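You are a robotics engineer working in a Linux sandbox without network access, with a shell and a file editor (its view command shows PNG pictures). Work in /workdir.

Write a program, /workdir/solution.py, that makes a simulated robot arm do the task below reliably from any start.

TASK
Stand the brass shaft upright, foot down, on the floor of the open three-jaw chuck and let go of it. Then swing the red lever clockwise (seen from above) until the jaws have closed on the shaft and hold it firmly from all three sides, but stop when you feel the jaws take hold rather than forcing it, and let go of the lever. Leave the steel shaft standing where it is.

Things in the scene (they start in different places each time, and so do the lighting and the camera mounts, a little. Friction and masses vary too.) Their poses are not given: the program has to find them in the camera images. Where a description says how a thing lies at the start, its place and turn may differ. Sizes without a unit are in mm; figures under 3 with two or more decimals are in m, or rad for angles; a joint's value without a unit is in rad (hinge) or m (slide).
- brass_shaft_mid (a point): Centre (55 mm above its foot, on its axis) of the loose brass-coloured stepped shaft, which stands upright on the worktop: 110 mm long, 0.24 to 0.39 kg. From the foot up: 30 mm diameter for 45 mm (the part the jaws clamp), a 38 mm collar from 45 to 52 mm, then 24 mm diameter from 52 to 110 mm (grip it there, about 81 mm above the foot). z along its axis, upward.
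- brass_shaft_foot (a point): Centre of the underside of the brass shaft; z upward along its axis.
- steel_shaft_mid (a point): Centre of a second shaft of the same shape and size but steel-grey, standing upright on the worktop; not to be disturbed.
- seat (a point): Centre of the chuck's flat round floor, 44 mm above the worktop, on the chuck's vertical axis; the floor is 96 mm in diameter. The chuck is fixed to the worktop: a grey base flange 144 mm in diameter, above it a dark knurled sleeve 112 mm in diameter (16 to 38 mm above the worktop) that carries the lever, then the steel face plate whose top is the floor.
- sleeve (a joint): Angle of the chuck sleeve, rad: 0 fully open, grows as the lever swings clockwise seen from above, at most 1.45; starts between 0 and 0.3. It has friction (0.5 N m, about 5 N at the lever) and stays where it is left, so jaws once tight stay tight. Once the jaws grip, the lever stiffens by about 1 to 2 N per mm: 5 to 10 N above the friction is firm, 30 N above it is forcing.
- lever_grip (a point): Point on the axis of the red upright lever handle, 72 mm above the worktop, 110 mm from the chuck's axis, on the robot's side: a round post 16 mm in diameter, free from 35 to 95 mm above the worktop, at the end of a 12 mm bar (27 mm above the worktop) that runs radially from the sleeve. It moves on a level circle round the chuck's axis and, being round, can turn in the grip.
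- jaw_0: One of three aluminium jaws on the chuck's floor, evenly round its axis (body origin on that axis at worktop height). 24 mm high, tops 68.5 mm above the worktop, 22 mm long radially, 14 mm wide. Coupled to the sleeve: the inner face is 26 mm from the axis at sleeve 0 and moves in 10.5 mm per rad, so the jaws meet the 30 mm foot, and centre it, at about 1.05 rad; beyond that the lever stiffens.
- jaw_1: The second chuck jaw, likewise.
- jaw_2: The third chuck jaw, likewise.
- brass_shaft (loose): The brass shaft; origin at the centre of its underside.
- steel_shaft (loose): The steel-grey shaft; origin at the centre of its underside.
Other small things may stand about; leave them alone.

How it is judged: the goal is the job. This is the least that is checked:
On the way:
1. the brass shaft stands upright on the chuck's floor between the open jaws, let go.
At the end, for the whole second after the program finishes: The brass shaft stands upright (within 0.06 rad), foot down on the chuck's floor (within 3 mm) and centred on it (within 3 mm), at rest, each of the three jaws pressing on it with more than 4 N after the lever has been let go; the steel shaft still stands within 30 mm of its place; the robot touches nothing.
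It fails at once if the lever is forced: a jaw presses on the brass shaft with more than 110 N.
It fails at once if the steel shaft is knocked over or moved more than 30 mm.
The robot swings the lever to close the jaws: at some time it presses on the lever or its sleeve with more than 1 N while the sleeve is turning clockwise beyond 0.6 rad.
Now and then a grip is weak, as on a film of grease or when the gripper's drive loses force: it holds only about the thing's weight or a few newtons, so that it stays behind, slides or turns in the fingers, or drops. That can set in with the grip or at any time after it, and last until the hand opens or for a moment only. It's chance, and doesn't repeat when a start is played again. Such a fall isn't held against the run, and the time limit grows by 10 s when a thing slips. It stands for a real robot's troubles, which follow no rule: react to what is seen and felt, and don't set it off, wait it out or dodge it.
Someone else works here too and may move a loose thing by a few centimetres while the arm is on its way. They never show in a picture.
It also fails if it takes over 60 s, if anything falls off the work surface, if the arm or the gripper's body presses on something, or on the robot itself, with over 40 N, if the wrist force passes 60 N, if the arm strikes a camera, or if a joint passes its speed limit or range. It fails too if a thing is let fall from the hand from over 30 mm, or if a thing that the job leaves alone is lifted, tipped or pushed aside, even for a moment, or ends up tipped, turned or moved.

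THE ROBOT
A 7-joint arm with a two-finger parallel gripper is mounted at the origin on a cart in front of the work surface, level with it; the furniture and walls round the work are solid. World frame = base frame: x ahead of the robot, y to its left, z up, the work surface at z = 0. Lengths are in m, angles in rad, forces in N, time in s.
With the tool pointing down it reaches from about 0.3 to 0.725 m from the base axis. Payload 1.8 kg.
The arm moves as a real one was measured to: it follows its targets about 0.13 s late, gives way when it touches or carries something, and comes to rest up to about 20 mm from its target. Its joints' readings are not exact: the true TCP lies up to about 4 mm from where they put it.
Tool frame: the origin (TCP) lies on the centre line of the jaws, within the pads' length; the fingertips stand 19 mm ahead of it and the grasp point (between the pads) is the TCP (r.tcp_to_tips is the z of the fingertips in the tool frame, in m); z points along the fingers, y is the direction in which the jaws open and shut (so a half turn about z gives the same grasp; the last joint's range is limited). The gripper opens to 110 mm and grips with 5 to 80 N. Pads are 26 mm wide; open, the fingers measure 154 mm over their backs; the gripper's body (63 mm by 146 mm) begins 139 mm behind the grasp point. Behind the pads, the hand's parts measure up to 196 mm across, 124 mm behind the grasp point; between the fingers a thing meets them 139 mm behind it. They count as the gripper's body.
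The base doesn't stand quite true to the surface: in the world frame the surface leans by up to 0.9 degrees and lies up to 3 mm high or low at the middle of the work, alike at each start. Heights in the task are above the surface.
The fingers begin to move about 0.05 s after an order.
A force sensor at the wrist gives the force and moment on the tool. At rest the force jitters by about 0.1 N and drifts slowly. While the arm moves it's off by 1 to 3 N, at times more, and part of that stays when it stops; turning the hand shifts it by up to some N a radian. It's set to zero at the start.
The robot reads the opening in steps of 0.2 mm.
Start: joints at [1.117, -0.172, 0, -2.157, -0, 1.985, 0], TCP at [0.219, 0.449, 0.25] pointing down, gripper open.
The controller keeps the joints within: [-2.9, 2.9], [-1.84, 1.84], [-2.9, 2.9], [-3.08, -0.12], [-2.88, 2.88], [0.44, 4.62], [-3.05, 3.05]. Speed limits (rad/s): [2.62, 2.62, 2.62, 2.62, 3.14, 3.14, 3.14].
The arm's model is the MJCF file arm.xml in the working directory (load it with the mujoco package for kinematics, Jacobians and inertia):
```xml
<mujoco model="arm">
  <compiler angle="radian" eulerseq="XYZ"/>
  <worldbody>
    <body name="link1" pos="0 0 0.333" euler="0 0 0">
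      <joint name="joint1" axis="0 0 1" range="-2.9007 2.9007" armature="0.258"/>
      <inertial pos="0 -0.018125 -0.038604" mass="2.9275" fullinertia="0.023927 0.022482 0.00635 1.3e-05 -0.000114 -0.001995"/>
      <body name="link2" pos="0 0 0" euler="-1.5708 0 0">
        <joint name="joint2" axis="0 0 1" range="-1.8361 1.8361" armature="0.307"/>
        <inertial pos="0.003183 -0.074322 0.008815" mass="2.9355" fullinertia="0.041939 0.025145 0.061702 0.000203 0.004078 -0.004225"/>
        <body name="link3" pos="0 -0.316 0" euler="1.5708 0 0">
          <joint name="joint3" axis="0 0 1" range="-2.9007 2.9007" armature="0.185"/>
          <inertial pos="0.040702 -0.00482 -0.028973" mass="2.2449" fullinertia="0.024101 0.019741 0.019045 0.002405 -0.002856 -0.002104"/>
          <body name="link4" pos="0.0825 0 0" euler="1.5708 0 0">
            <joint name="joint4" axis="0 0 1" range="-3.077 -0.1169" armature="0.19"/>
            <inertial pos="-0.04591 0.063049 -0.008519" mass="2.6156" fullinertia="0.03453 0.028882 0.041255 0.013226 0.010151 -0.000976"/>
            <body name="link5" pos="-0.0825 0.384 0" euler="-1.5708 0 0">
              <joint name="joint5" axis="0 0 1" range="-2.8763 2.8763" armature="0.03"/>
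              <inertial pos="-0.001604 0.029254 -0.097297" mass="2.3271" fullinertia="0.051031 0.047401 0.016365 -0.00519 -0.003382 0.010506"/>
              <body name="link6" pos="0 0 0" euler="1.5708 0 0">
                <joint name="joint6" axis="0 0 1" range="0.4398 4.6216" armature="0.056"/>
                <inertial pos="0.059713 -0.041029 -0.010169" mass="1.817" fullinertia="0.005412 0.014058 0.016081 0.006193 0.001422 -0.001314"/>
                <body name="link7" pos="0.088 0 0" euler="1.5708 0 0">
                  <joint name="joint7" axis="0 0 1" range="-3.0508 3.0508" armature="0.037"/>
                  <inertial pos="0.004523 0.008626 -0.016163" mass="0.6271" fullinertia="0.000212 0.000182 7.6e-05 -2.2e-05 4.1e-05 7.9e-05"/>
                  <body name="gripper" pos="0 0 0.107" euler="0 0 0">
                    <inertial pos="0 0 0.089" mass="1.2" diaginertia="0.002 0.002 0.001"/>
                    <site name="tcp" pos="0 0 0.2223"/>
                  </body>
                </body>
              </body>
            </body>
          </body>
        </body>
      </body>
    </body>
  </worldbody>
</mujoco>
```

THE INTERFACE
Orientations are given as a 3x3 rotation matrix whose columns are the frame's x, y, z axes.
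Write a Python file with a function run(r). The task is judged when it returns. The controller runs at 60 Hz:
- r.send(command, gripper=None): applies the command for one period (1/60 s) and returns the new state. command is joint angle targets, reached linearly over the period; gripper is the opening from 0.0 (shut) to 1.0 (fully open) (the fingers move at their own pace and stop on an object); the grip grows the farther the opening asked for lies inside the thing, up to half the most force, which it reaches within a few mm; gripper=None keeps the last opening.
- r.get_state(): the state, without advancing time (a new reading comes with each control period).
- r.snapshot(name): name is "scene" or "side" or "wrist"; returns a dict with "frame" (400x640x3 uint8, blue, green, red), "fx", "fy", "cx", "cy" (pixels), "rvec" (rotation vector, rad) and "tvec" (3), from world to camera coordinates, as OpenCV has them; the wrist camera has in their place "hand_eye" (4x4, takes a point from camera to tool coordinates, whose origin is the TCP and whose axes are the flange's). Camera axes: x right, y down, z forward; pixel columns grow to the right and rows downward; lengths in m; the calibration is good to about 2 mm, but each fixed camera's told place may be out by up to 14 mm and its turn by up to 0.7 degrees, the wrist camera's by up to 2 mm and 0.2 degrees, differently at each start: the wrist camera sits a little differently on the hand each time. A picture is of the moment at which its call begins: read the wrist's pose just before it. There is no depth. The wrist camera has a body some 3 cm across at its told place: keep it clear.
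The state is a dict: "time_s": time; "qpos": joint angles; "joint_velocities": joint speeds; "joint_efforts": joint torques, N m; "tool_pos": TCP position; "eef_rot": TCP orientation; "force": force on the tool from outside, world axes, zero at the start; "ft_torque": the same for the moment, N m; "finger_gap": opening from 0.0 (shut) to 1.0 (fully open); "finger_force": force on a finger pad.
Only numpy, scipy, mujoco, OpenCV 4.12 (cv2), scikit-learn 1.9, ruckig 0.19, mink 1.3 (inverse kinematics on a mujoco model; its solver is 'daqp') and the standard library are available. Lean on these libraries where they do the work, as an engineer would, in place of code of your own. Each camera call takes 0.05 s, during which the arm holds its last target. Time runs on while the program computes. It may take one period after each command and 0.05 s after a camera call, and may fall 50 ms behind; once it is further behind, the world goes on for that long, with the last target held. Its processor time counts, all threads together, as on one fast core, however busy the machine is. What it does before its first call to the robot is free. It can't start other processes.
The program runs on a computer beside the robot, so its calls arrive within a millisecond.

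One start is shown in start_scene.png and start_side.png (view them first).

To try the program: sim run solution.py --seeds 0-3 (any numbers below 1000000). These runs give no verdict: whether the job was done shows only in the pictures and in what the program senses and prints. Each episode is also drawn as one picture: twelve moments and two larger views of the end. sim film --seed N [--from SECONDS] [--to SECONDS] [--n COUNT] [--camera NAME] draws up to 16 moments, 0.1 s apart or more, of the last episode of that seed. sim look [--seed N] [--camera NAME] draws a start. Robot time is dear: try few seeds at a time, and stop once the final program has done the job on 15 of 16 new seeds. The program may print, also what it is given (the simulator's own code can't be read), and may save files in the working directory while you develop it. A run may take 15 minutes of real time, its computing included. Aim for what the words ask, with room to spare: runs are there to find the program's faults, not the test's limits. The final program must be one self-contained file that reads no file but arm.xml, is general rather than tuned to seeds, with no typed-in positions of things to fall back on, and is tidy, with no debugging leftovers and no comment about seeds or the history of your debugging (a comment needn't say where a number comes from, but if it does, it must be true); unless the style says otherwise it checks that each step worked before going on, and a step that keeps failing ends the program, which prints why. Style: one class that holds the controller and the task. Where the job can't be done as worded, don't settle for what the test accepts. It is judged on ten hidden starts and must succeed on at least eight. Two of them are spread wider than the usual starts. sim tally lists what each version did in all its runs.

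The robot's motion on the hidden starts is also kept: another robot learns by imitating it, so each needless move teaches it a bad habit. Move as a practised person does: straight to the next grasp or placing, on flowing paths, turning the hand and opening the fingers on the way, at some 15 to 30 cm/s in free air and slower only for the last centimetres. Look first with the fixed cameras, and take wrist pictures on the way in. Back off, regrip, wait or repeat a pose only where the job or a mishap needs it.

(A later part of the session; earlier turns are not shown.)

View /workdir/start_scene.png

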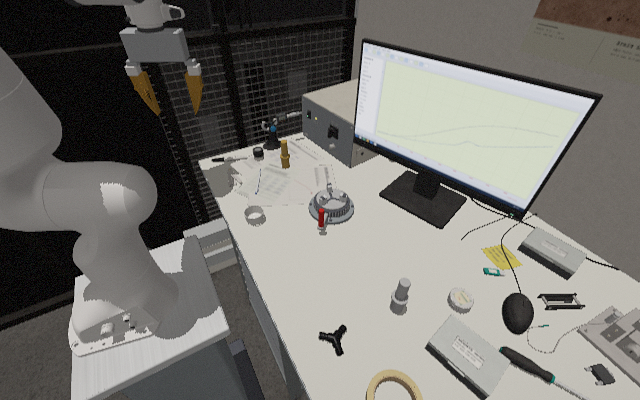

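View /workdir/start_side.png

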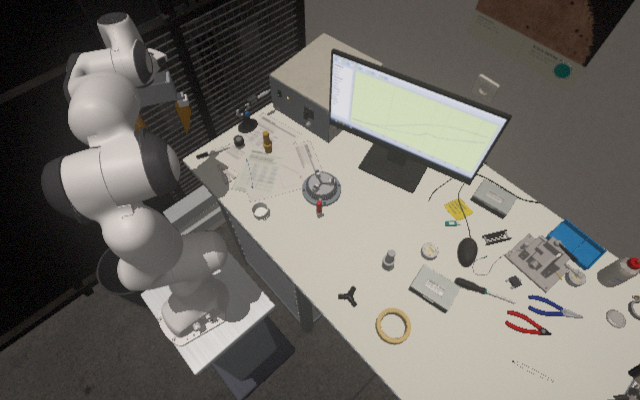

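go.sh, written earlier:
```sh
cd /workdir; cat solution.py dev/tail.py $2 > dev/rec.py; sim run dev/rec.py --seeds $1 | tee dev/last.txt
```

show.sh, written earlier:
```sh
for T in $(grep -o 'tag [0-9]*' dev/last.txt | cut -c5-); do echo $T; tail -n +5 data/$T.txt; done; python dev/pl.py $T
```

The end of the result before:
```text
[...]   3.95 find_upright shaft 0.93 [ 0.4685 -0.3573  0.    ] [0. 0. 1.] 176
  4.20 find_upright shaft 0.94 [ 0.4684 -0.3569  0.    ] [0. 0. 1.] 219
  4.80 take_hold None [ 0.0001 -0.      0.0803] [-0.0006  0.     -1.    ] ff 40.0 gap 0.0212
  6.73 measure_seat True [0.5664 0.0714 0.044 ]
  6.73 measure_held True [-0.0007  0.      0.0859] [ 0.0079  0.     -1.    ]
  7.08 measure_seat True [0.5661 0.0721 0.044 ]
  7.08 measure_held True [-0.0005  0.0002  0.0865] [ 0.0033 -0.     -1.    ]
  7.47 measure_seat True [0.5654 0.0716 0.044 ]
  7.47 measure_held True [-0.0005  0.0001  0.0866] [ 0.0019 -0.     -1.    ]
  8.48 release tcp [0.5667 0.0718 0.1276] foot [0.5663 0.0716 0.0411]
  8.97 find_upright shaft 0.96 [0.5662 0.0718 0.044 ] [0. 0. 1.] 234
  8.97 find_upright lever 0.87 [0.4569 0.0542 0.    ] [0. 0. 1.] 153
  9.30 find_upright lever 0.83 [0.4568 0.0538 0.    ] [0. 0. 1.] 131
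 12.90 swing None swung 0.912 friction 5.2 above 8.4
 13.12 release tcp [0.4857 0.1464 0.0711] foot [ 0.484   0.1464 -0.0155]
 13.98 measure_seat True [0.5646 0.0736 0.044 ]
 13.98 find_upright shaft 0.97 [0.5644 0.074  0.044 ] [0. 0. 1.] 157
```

```bash
cd /workdir; cat > dev/sum.py <<'E'
import re,pickle,numpy as np,cv2
ims=[]
for seed,T in re.findall(r'seed (\d+): .*?tag (\d+)',open('dev/last.txt').read(),re.S):
    L=open(f'data/{T}.txt').read().split('\n'); log,pics=pickle.load(open(f'data/{T}.pkl','rb')); print('seed',seed,T)
    prev=''
    for i,l in enumerate(L[4:],4):
        if re.search('swing|False|take_hold|plan_|fallen',l) or ('release' in l and 'swing' not in prev) or ('release' in prev and 'shaft' in l): 
            if 'release' in l: print(L[i-2]);print(prev)
            print(l)
        prev=l
    w=[(round(l[2]['time_s'],2),round(l[2]['finger_force'],1)) for i,l in enumerate(log) if i>16 and l[3]==0 and log[i-16][3]==0 and l[2]['finger_force']<30]
    if w: print('   WEAK',w[0],w[len(w)//2],w[-1])
    ims.append(cv2.putText(pics[-1]['frame'][:280,140:500].copy(),seed,(5,20),0,.7,(0,0,255),2))
ims+=[ims[0]*0]*(-len(ims)%4); cv2.imwrite('pics/ends.png',np.vstack([np.hstack(ims[i:i+4]) for i in range(0,len(ims),4)]))
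E
bash dev/go.sh 3-8 | grep -v drawn; python dev/sum.py
```

```text
seed 3: ran (13.92 s, 0.1 s of it while the program computed)
  peaks (forces smoothed over 0.04 s; joint_speed as a share of its limit): {'wrist_N': 10.61, 'joint_speed': 0.42}; upsets: ['brass_shaft was moved 25 mm at 2.7 s']
  printed:
    Done: the brass shaft is clamped in the chuck.
    tag 98301
seed 4: ran (13.9 s, 0.05 s of it while the program computed)
  peaks (forces smoothed over 0.04 s; joint_speed as a share of its limit): {'wrist_N': 10.92, 'joint_speed': 0.44}
  printed:
    Done: the brass shaft is clamped in the chuck.
    tag 34672
seed 5: ran (15.1 s, 0.08 s of it while the program computed)
  peaks (forces smoothed over 0.04 s; joint_speed as a share of its limit): {'wrist_N': 10.55, 'joint_speed': 0.44}
  printed:
    3.4 s: the shaft slipped or met something on the way to the chuck
    Stopped: the lever is firm, but the shaft does not look upright and centred.
    tag 44884
seed 6: ran (12.1 s, 0.07 s of it while the program computed)
  peaks (forces smoothed over 0.04 s; joint_speed as a share of its limit): {'wrist_N': 9.92, 'joint_speed': 0.44}
  printed:
    Done: the brass shaft is clamped in the chuck.
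    tag 22180
seed 7: ran (15.69 s, 0.09 s of it while the program computed)
  peaks (forces smoothed over 0.04 s; joint_speed as a share of its limit): {'wrist_N': 10.07, 'joint_speed': 0.44}
  printed:
    Done: the brass shaft is clamped in the chuck.
    tag 68666
seed 8: ran (13.37 s)
  peaks (forces smoothed over 0.04 s; joint_speed as a share of its limit): {'wrist_N': 10.71, 'joint_speed': 0.44}; upsets: ['brass_shaft was moved 16 mm at 1.6 s']
  printed:
    Done: the brass shaft is clamped in the chuck.
    tag 87010
6 run
seed 3 98301
  4.63 take_hold None [-0.0005 -0.      0.0798] [ 0.0007  0.     -1.    ] ff 40.0 gap 0.0212
  6.17 measure_seat True [ 0.6211 -0.1422  0.044 ]
  6.17 measure_held True [-0.0002 -0.0002  0.0775] [ 0.0094  0.     -1.    ]
  7.02 release tcp [ 0.6218 -0.1423  0.1228] foot [ 0.6216 -0.1421  0.0453]
  7.48 find_upright shaft 0.97 [ 0.6208 -0.1415  0.044 ] [0. 0. 1.] 249
 11.48 swing None swung 0.934 friction 5.4 above 8.1
seed 4 34672
  4.22 take_hold None [-0.0002 -0.      0.0798] [-0.0009  0.     -1.    ] ff 40.0 gap 0.0212
  6.30 measure_seat True [0.5982 0.0025 0.044 ]
  6.30 measure_held True [-0.0014 -0.0004  0.0829] [-0.0025 -0.     -1.    ]
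  7.33 release tcp [0.6006 0.0025 0.1228] foot [0.5993 0.0028 0.0399]
  7.82 find_upright shaft 0.94 [0.6002 0.0031 0.044 ] [0. 0. 1.] 238
 11.45 swing None swung 0.865 friction 3.8 above 8.3
seed 5 44884
  2.92 take_hold None [-0.0005  0.      0.0799] [ 0.0003 -0.     -1.    ] ff 40.0 gap 0.0212
  2.12 find_upright shaft 0.90 [0.4997 0.1744 0.    ] [0. 0. 1.] 181
  2.92 take_hold None [-0.0005  0.      0.0799] [ 0.0003 -0.     -1.    ] ff 40.0 gap 0.0212
  3.55 release tcp [0.5006 0.1745 0.1447] foot [0.5008 0.1747 0.0649]
  4.37 find_upright shaft 0.00 0 0 0
  6.00 take_hold None [-0.0002  0.      0.0802] [ 0.0005 -0.     -1.    ] ff 40.0 gap 0.0200
  7.83 measure_seat True [ 0.5778 -0.0321  0.044 ]
  7.83 measure_held True [-0.002   0.0004  0.0852] [-0.007  0.    -1.   ]
  8.80 release tcp [ 0.5804 -0.0311  0.126 ] foot [ 0.5787 -0.0319  0.0408]
  9.28 find_upright shaft 0.95 [ 0.579  -0.0312  0.044 ] [0. 0. 1.] 234
 12.63 swing None swung 0.801 friction 4.8 above 8.1
   WEAK (3.02, 29.8) (3.22, 8.5) (3.42, 0.0)
seed 6 22180
  2.70 take_hold None [-0.0004  0.      0.0798] [ 0.0003 -0.     -1.    ] ff 40.0 gap 0.0212
  4.90 measure_seat True [ 0.5983 -0.0604  0.044 ]
  4.90 measure_held True [-0.0017  0.0003  0.0827] [-0.0007 -0.     -1.    ]
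  5.78 release tcp [ 0.6006 -0.0597  0.1261] foot [ 0.5991 -0.0604  0.0434]
  6.28 find_upright shaft 0.96 [ 0.5991 -0.0598  0.044 ] [0. 0. 1.] 234
  9.65 swing None swung 0.815 friction 6.4 above 8.2
seed 7 68666
  4.60 take_hold None [ 0.0004 -0.      0.08  ] [-0.0013  0.     -1.    ] ff 40.0 gap 0.0212
  7.62 measure_seat True [0.573  0.1508 0.044 ]
  7.62 measure_held True [ 0.0006 -0.0005  0.0784] [ 0.0045 -0.     -1.    ]
  8.60 release tcp [0.5734 0.1504 0.1208] foot [0.5739 0.1511 0.0424]
  9.07 find_upright shaft 0.95 [0.574  0.1516 0.044 ] [0. 0. 1.] 243
 13.20 swing None swung 0.969 friction 5.7 above 8.5
seed 8 87010
  3.08 take_hold None [-0.0001 -0.      0.0803] [ 0.0004 -0.     -1.    ] ff 40.0 gap 0.0212
  4.32 measure_seat False [0.5438 0.0712 0.044 ]
  5.08 measure_seat True [0.5408 0.0889 0.044 ]
  5.08 measure_held True [-0.0012 -0.0006  0.0822] [ 0.006 -0.    -1.   ]
  5.98 release tcp [0.5431 0.0895 0.1257] foot [0.542  0.0892 0.0435]
  6.47 find_upright shaft 0.94 [0.5412 0.0895 0.044 ] [0. 0. 1.] 235
 10.98 swing None swung 1.049 friction 2.7 above 8.1
```

```bash
cd /workdir; for T in 98301 34672 44884 22180 68666 87010; do tail -n 2 data/$T.txt; done; cat data/44884.txt; python dev/pl.py 44884
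```

View /workdir/pics/ends.png

View /workdir/pics/p.png

```text
 12.57 measure_seat True [ 0.6213 -0.1414  0.044 ]
 12.57 find_upright shaft 0.98 [ 0.6213 -0.141   0.044 ] [0. 0. 1.] 151
 12.55 measure_seat True [0.5977 0.0031 0.044 ]
 12.55 find_upright shaft 0.95 [0.5972 0.0034 0.044 ] [0. 0. 1.] 157
 13.72 measure_seat True [ 0.5765 -0.0329  0.044 ]
 13.72 find_upright shaft 0.30 [ 0.5808 -0.0316  0.044 ] [0. 0. 1.] 245
 10.73 measure_seat True [ 0.5985 -0.0595  0.044 ]
 10.73 find_upright shaft 0.84 [ 0.5979 -0.0589  0.044 ] [0. 0. 1.] 209
 14.30 measure_seat True [0.5733 0.152  0.044 ]
 14.30 find_upright shaft 0.84 [0.5729 0.1524 0.044 ] [0. 0. 1.] 180
 12.07 measure_seat True [0.5405 0.0897 0.044 ]
 12.07 find_upright shaft 0.97 [0.5405 0.0902 0.044 ] [0. 0. 1.] 151
  0.05 find_upright shaft 0.79 [0.4967 0.1703 0.    ] [0. 0. 1.] 69
  0.05 find_upright lever 0.77 [ 0.4677 -0.0565 -0.    ] [0. 0. 1.] 43
  0.10 find_upright shaft 0.86 [0.4972 0.1823 0.    ] [0. 0. 1.] 51
  0.10 find_upright lever 0.90 [ 0.4643 -0.0499 -0.    ] [0. 0. 1.] 29
  1.43 find_upright shaft 0.87 [0.4985 0.1748 0.    ] [0. 0. 1.] 192
  1.62 find_upright shaft 0.84 [0.4992 0.174  0.    ] [0. 0. 1.] 195
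  1.87 find_upright shaft 0.88 [0.4995 0.1744 0.    ] [0. 0. 1.] 151
  2.12 find_upright shaft 0.90 [0.4997 0.1744 0.    ] [0. 0. 1.] 181
  2.92 take_hold None [-0.0005  0.      0.0799] [ 0.0003 -0.     -1.    ] ff 40.0 gap 0.0212
  3.55 release tcp [0.5006 0.1745 0.1447] foot [0.5008 0.1747 0.0649]
  4.37 find_upright shaft 0.00 0 0 0
  4.37 find_upright shaft 0.88 [ 0.5     0.1742 -0.    ] [0. 0. 1.] 157
  4.62 find_upright shaft 0.00 0 0 0
  4.62 find_upright shaft 0.88 [ 0.4999  0.1741 -0.    ] [0. 0. 1.] 157
  4.72 find_upright shaft 0.87 [ 0.5     0.1741 -0.    ] [0. 0. 1.] 158
  4.97 find_upright shaft 0.87 [ 0.4998  0.1741 -0.    ] [0. 0. 1.] 159
  5.22 find_upright shaft 0.90 [ 0.4998  0.1742 -0.    ] [0. 0. 1.] 185
  6.00 take_hold None [-0.0002  0.      0.0802] [ 0.0005 -0.     -1.    ] ff 40.0 gap 0.0200
  7.08 measure_seat True [ 0.5771 -0.0322  0.044 ]
  7.08 measure_held True [-0.0021  0.0004  0.0824] [ 0.012  -0.     -0.9999]
  7.43 measure_seat True [ 0.5776 -0.0322  0.044 ]
  7.43 measure_held True [-0.0021  0.0003  0.0841] [ 0.0029  0.     -1.    ]
  7.83 measure_seat True [ 0.5778 -0.0321  0.044 ]
  7.83 measure_held True [-0.002   0.0004  0.0852] [-0.007  0.    -1.   ]
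  8.80 release tcp [ 0.5804 -0.0311  0.126 ] foot [ 0.5787 -0.0319  0.0408]
  9.28 find_upright shaft 0.95 [ 0.579  -0.0312  0.044 ] [0. 0. 1.] 234
  9.28 find_upright lever 0.86 [ 0.4707 -0.0521  0.    ] [0. 0. 1.] 155
  9.62 find_upright lever 0.85 [ 0.47   -0.0525  0.    ] [0. 0. 1.] 134
 12.63 swing None swung 0.801 friction 4.8 above 8.1
 12.85 release tcp [0.4895 0.0303 0.0714] foot [ 0.487   0.0309 -0.0138]
 13.72 measure_seat True [ 0.5765 -0.0329  0.044 ]
 13.72 find_upright shaft 0.30 [ 0.5808 -0.0316  0.044 ] [0. 0. 1.] 245
```

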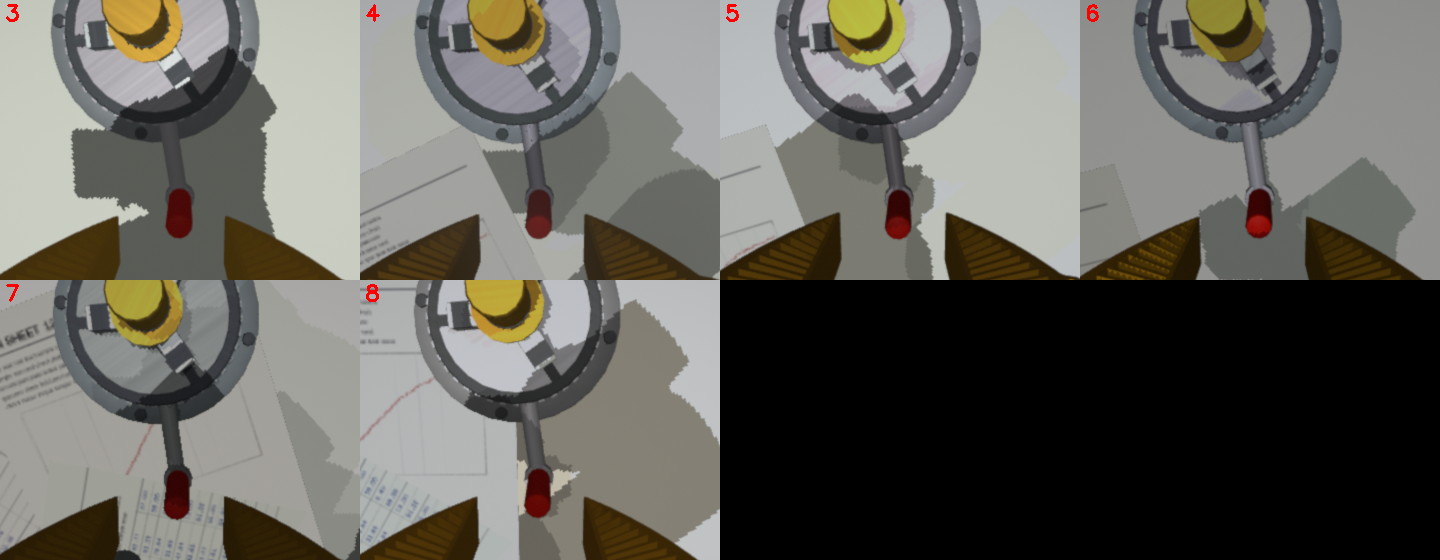

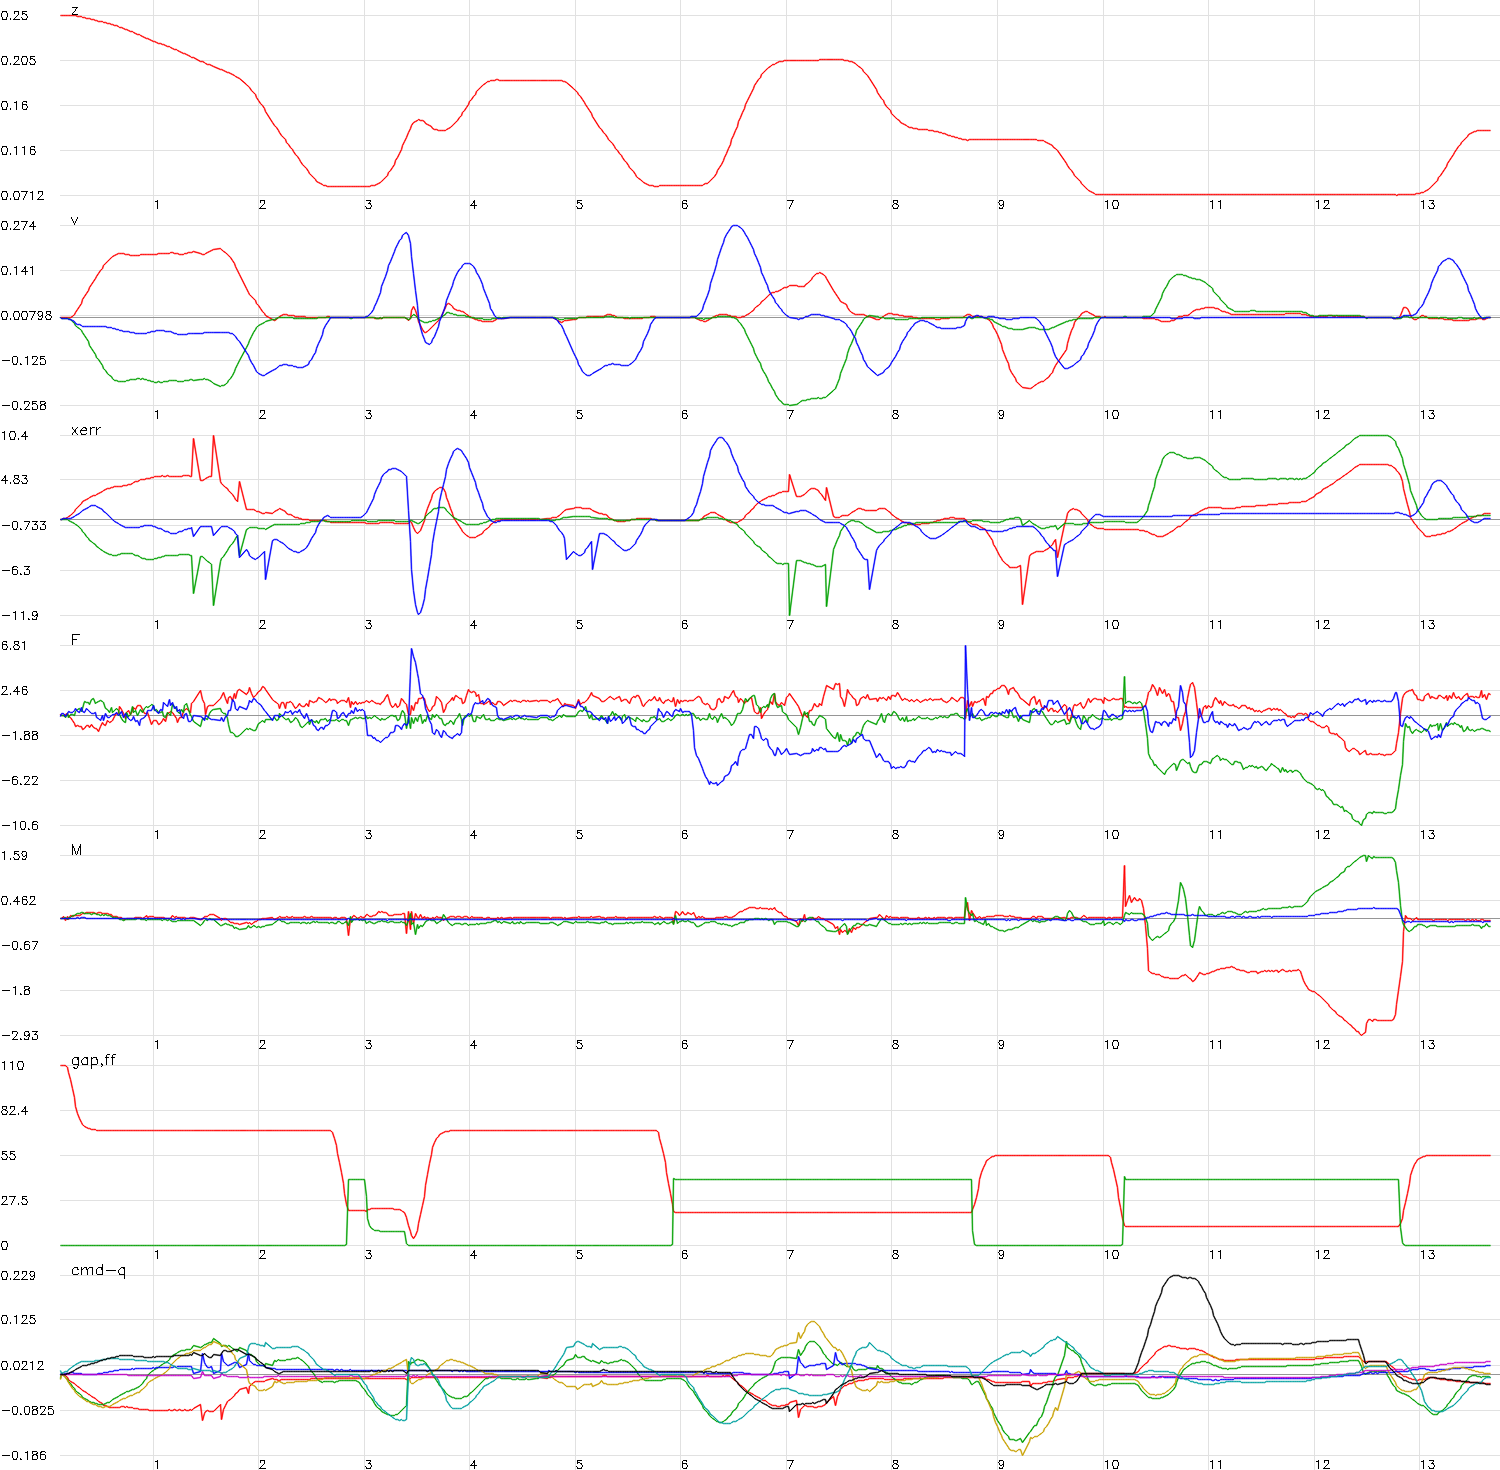

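```bash
cd /workdir; PYTHONPATH=dev python - <<'E'
from ed import *
rep("hue=20, hue_span=7","hue=23, hue_span=11")
rep("(pose - self.pose_at(start - 0.001)) / 0.001","(self.pose_at(start + 0.001) - pose) / 0.001")
rep("FIRM = 8.0 ","FIRM = 7.5 ");rep("ATTEMPTS = 4","ATTEMPTS = 5")
rep('''        self.wrenches.append(''','''        self.pad_forces.append(self.state["finger_force"])
        self.wrenches.append(''')
rep("        self.wrenches = deque","        self.pad_forces = deque([0.0], maxlen=7)\n        self.wrenches = deque")
rep('''        """Follow the strokes; halt and return False on a push from below or a lost shaft."""''','''        """Follow the strokes; halt and return False on a push from below or a failing grip."""''')
rep('''            if self.wrench(3)[2] - free > push or (carrying and not self.holds(NECK_WIDTH)):''','''            failing = carrying and (not self.holds(NECK_WIDTH) or self.should_set_down())
            if failing or self.wrench(3)[2] - free > push:''')
rep("    def grip(self",'''    def grip_is_weak(self):
        return max(self.pad_forces) < 20.0

    def grip(self''')
rep("    def seated_pose(",'''    def should_set_down(self):
        """Whether the grip has gone weak while the shaft hangs upright, clear of the chuck."""
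        if not self.grip_is_weak() or self.held_axis[2] > -0.99:
            return False
        stop = self.pose_at(self.now + 0.15)
        return not self.by_chuck(stop[:3]) and np.hypot(*(stop[:2] - self.lever[:2])) > 0.07

    def regrip(self):
        """Lower the slipping shaft to the worktop and grip it afresh, unless the grip returns."""
        down = self.climb(NECK_GRIP, speed=0.2)
        while self.now < down:
            self.step()
            if not (self.holds(NECK_WIDTH) and self.grip_is_weak()):
                self.halt()
                return
        self.release(NARROW)
        self.run_until(self.now + 0.1)
        self.take_hold(self.state["tool_pos"] * (1, 1, 0), UP)

    def seated_pose(''')
rep('''            self.run_until(self.halt())
            if not self.holds(NECK_WIDTH):
''','''            self.halt()
            if self.holds(NECK_WIDTH) and self.should_set_down():
                self.regrip()
            if not self.holds(NECK_WIDTH):
''')
E
cat > dev/drop.py <<'E'

def HOOK(s,g):
    c=s.c
    if not hasattr(s,'t0') and g==0 and c.state['tool_pos'][2]>0.2 and c.distance_to(c.shaft.foot)>0.07: s.t0=c.now
    if hasattr(s,'t0') and c.now<s.t0+0.3 and g==0: return 0.0255/.11
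    return g
E
bash dev/go.sh 6-7 dev/drop.py; bash dev/show.sh | cut -c1-150
```

```text
seed 6: ran (15.18 s, 0.85 s of it while the program computed)
  peaks (forces smoothed over 0.04 s; joint_speed as a share of its limit): {'wrist_N': 7.4, 'joint_speed': 0.75}
  printed:
    3.9 s: the shaft slipped or met something on the way to the chuck
    11.9 s: the wrist camera does not show the chuck
    12.6 s: the wrist camera does not show the chuck
    13.3 s: the wrist camera does not show the chuck
    13.8 s: the wrist camera does not show the chuck
    Stopped: the shaft could not be loaded: the wrist camera does not show the chuck.
    tag 22180
seed 7: ran (23.16 s, 0.39 s of it while the program computed)
  peaks (forces smoothed over 0.04 s; joint_speed as a share of its limit): {'wrist_N': 10.03, 'joint_speed': 0.7}
  printed:
    5.8 s: the shaft slipped or met something on the way to the chuck
    Done: the brass shaft is clamped in the chuck.
    tag 68666
seed 6 drawn, picture: /workdir/pics/film_27_6.png
seed 7 drawn, picture: /workdir/pics/film_27_7.png
2 run
22180
  1.18 find_upright shaft 0.89 [0.4575 0.221  0.    ] [0. 0. 1.] 188
  1.38 find_upright shaft 0.89 [0.4574 0.2211 0.    ] [0. 0. 1.] 166
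  1.63 find_upright shaft 0.91 [0.4575 0.2214 0.    ] [0. 0. 1.] 150
  1.88 find_upright shaft 0.90 [0.4576 0.2217 0.    ] [0. 0. 1.] 180
  2.70 take_hold None [-0.0004  0.      0.0798] [ 0.0003 -0.     -1.    ] ff 40.0 gap 0.0212
  4.22 release tcp [0.5294 0.0895 0.1895] foot [0.5289 0.0894 0.1097]
  4.38 find_upright shaft 0.00 0 0 0
  4.38 find_upright shaft 0.29 [ 0.5579  0.0506 -0.    ] [0. 0. 1.] 322
  4.38 find_fallen 0.91 [0.5297 0.0974 0.0158] [ 0.4656 -0.8774  0.1156] 322
  4.69 find_upright shaft 0.00 0 0 0
  4.69 find_upright shaft 0.00 [ 0.6002  0.0747 -0.    ] [0. 0. 1.] 327
  4.69 find_fallen 0.92 [0.5422 0.1039 0.0148] [ 0.4448 -0.8896  0.1036] 327
  5.16 find_upright shaft 0.00 0 0 0
  5.16 find_upright shaft 0.30 [ 0.5873  0.0657 -0.    ] [0. 0. 1.] 328
  5.16 find_fallen 0.92 [0.5557 0.1102 0.0165] [ 0.4759 -0.8769  0.0677] 328
  5.52 find_upright shaft 0.00 0 0 0
  5.52 find_upright shaft 0.31 [ 0.5887  0.0665 -0.    ] [0. 0. 1.] 323
  5.52 find_fallen 0.92 [0.5608 0.1115 0.0144] [ 0.5129 -0.8525  0.1003] 323
  5.88 find_upright shaft 0.00 0 0 0
  5.88 find_upright shaft 0.28 [ 0.5889  0.0665 -0.    ] [0. 0. 1.] 326
  5.88 find_fallen 0.91 [0.5645 0.1141 0.0202] [ 0.5096 -0.8604  0.0002] 326
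  6.22 find_upright shaft 0.00 0 0 0
  6.22 find_upright shaft 0.32 [ 0.5951  0.0692 -0.    ] [0. 0. 1.] 326
  6.22 find_fallen 0.92 [0.5652 0.1139 0.0134] [ 0.5108 -0.8526  0.11  ] 326
  6.35 plan_uprighting (array([ 0.6061,  0.0457,  0.026 , -1.0311,  0.    ]), np.float64(-0.7999999999999998))
  9.55 take_hold None [-0.0799 -0.      0.0083] [ 0.9943  0.     -0.106 ] ff 40.0 gap 0.0208
 11.10 measure_seat False [ 0.6088 -0.0523  0.044 ]
 11.10 measure_held True [-0.082   0.0003  0.0098] [ 0.9997 -0.     -0.023 ]
 11.45 measure_seat False [ 0.6088 -0.0523  0.044 ]
 11.45 measure_held True [-0.0692  0.0052 -0.034 ] [ 0.992   0.     -0.1259]
 11.90 measure_seat False [ 0.6088 -0.0523  0.044 ]
 11.90 measure_held True [-0.0783  0.0004  0.0039] [ 0.996  -0.     -0.0898]
 11.97 measure_seat False [ 0.6088 -0.0523  0.044 ]
 11.97 measure_held True [-0.0797  0.0002  0.0063] [ 0.9981 -0.     -0.0617]
 12.15 measure_seat False [ 0.6088 -0.0523  0.044 ]
 12.15 measure_held True [-0.0809  0.0001  0.0085] [ 0.9994 -0.     -0.035 ]
 12.60 measure_seat False [ 0.6088 -0.0523  0.044 ]
 12.60 measure_held True [-0.0815  0.0001  0.0091] [ 0.9997  0.     -0.0254]
 12.67 measure_seat False [ 0.6088 -0.0523  0.044 ]
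 12.67 measure_held True [-0.0817  0.0001  0.0094] [ 0.9998 -0.     -0.0222]
 12.83 measure_seat False [ 0.6088 -0.0523  0.044 ]
 12.83 measure_held True [-0.0819  0.0001  0.0095] [ 0.9999 -0.     -0.0168]
 13.28 measure_seat False [ 0.6088 -0.0523  0.044 ]
 13.28 measure_held True [-0.0821  0.0001  0.0097] [ 1.     -0.     -0.0098]
 13.35 measure_seat False [ 0.6088 -0.0523  0.044 ]
 13.35 measure_held True [-0.0822  0.0001  0.0098] [ 1.      0.     -0.0066]
 13.42 measure_seat False [ 0.6088 -0.0523  0.044 ]
 13.42 measure_held True [-0.0823  0.0001  0.0099] [ 1.    -0.    -0.005]
 13.82 measure_seat False [ 0.6088 -0.0523  0.044 ]
 13.82 measure_held True [-0.0823  0.0001  0.01  ] [ 0.9999  0.     -0.0104]
68666
  2.99 find_upright shaft 0.92 [ 0.462  -0.3701  0.    ] [0. 0. 1.] 231
  3.31 find_upright shaft 0.91 [ 0.462  -0.3686  0.    ] [0. 0. 1.] 185
  3.56 find_upright shaft 0.93 [ 0.4622 -0.3678  0.    ] [0. 0. 1.] 147
  3.81 find_upright shaft 0.93 [ 0.4622 -0.367   0.    ] [0. 0. 1.] 178
  4.06 find_upright shaft 0.94 [ 0.4621 -0.3668  0.    ] [0. 0. 1.] 216
  4.66 take_hold None [ 0.0005 -0.      0.0799] [-0.0013  0.     -1.    ] ff 40.0 gap 0.0212
  6.21 release tcp [ 0.4914 -0.2107  0.1891] foot [ 0.4919 -0.2105  0.1092]
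  6.38 find_upright shaft 0.00 0 0 0
  6.38 find_upright shaft 0.31 [ 0.4976 -0.1482 -0.    ] [0. 0. 1.] 311
  6.38 find_fallen 0.94 [ 0.4904 -0.1993  0.0255] [ 0.0333  0.9911 -0.1289] 311
  6.75 find_upright shaft 0.00 0 0 0
  6.75 find_upright shaft 0.29 [ 0.4967 -0.1503 -0.    ] [0. 0. 1.] 319
  6.75 find_fallen 0.94 [ 0.4905 -0.2025  0.019 ] [0.0309 0.9995 0.0037] 319
  7.12 find_upright shaft 0.00 0 0 0
  7.12 find_upright shaft 0.30 [ 0.4983 -0.1501 -0.    ] [0. 0. 1.] 317
  7.12 find_fallen 0.94 [ 0.4904 -0.2021  0.0191] [0.034  0.9994 0.0003] 317
  7.22 plan_uprighting (array([ 0.4931, -0.1221,  0.026 ,  1.5368,  0.7852]), np.float64(1.2000000000000002))
 10.64 take_hold None [-0.0529  0.      0.0603] [ 0.7079 -0.     -0.7064] ff 40.0 gap 0.0210
 12.29 measure_seat True [0.5737 0.1488 0.044 ]
 12.29 measure_held True [-0.0539 -0.0011  0.0617] [ 0.713   0.     -0.7012]
 12.64 measure_seat False [0.5737 0.1488 0.044 ]
 12.64 measure_held True [-0.0552 -0.0011  0.0629] [ 0.7193 -0.     -0.6947]
 13.06 measure_seat False [0.5737 0.1488 0.044 ]
 13.06 measure_held True [-0.0562 -0.0011  0.064 ] [ 0.724  -0.     -0.6898]
 14.31 release tcp [0.5724 0.142  0.1211] foot [0.5744 0.1498 0.0364]
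 16.16 find_upright shaft 0.93 [0.5752 0.1486 0.044 ] [0. 0. 1.] 159
 16.16 find_upright lever 0.86 [0.4687 0.1165 0.    ] [0. 0. 1.] 77
 17.01 find_upright lever 0.89 [0.4689 0.1173 0.    ] [0. 0. 1.] 126
 20.76 swing None swung 0.959 friction 5.6 above 8.0
 20.98 release tcp [0.4876 0.2173 0.0715] foot [0.4473 0.2564 0.0075]
 21.86 measure_seat True [0.5733 0.152  0.044 ]
 21.86 find_upright shaft 0.96 [0.5729 0.1523 0.044 ] [0. 0. 1.] 161
```

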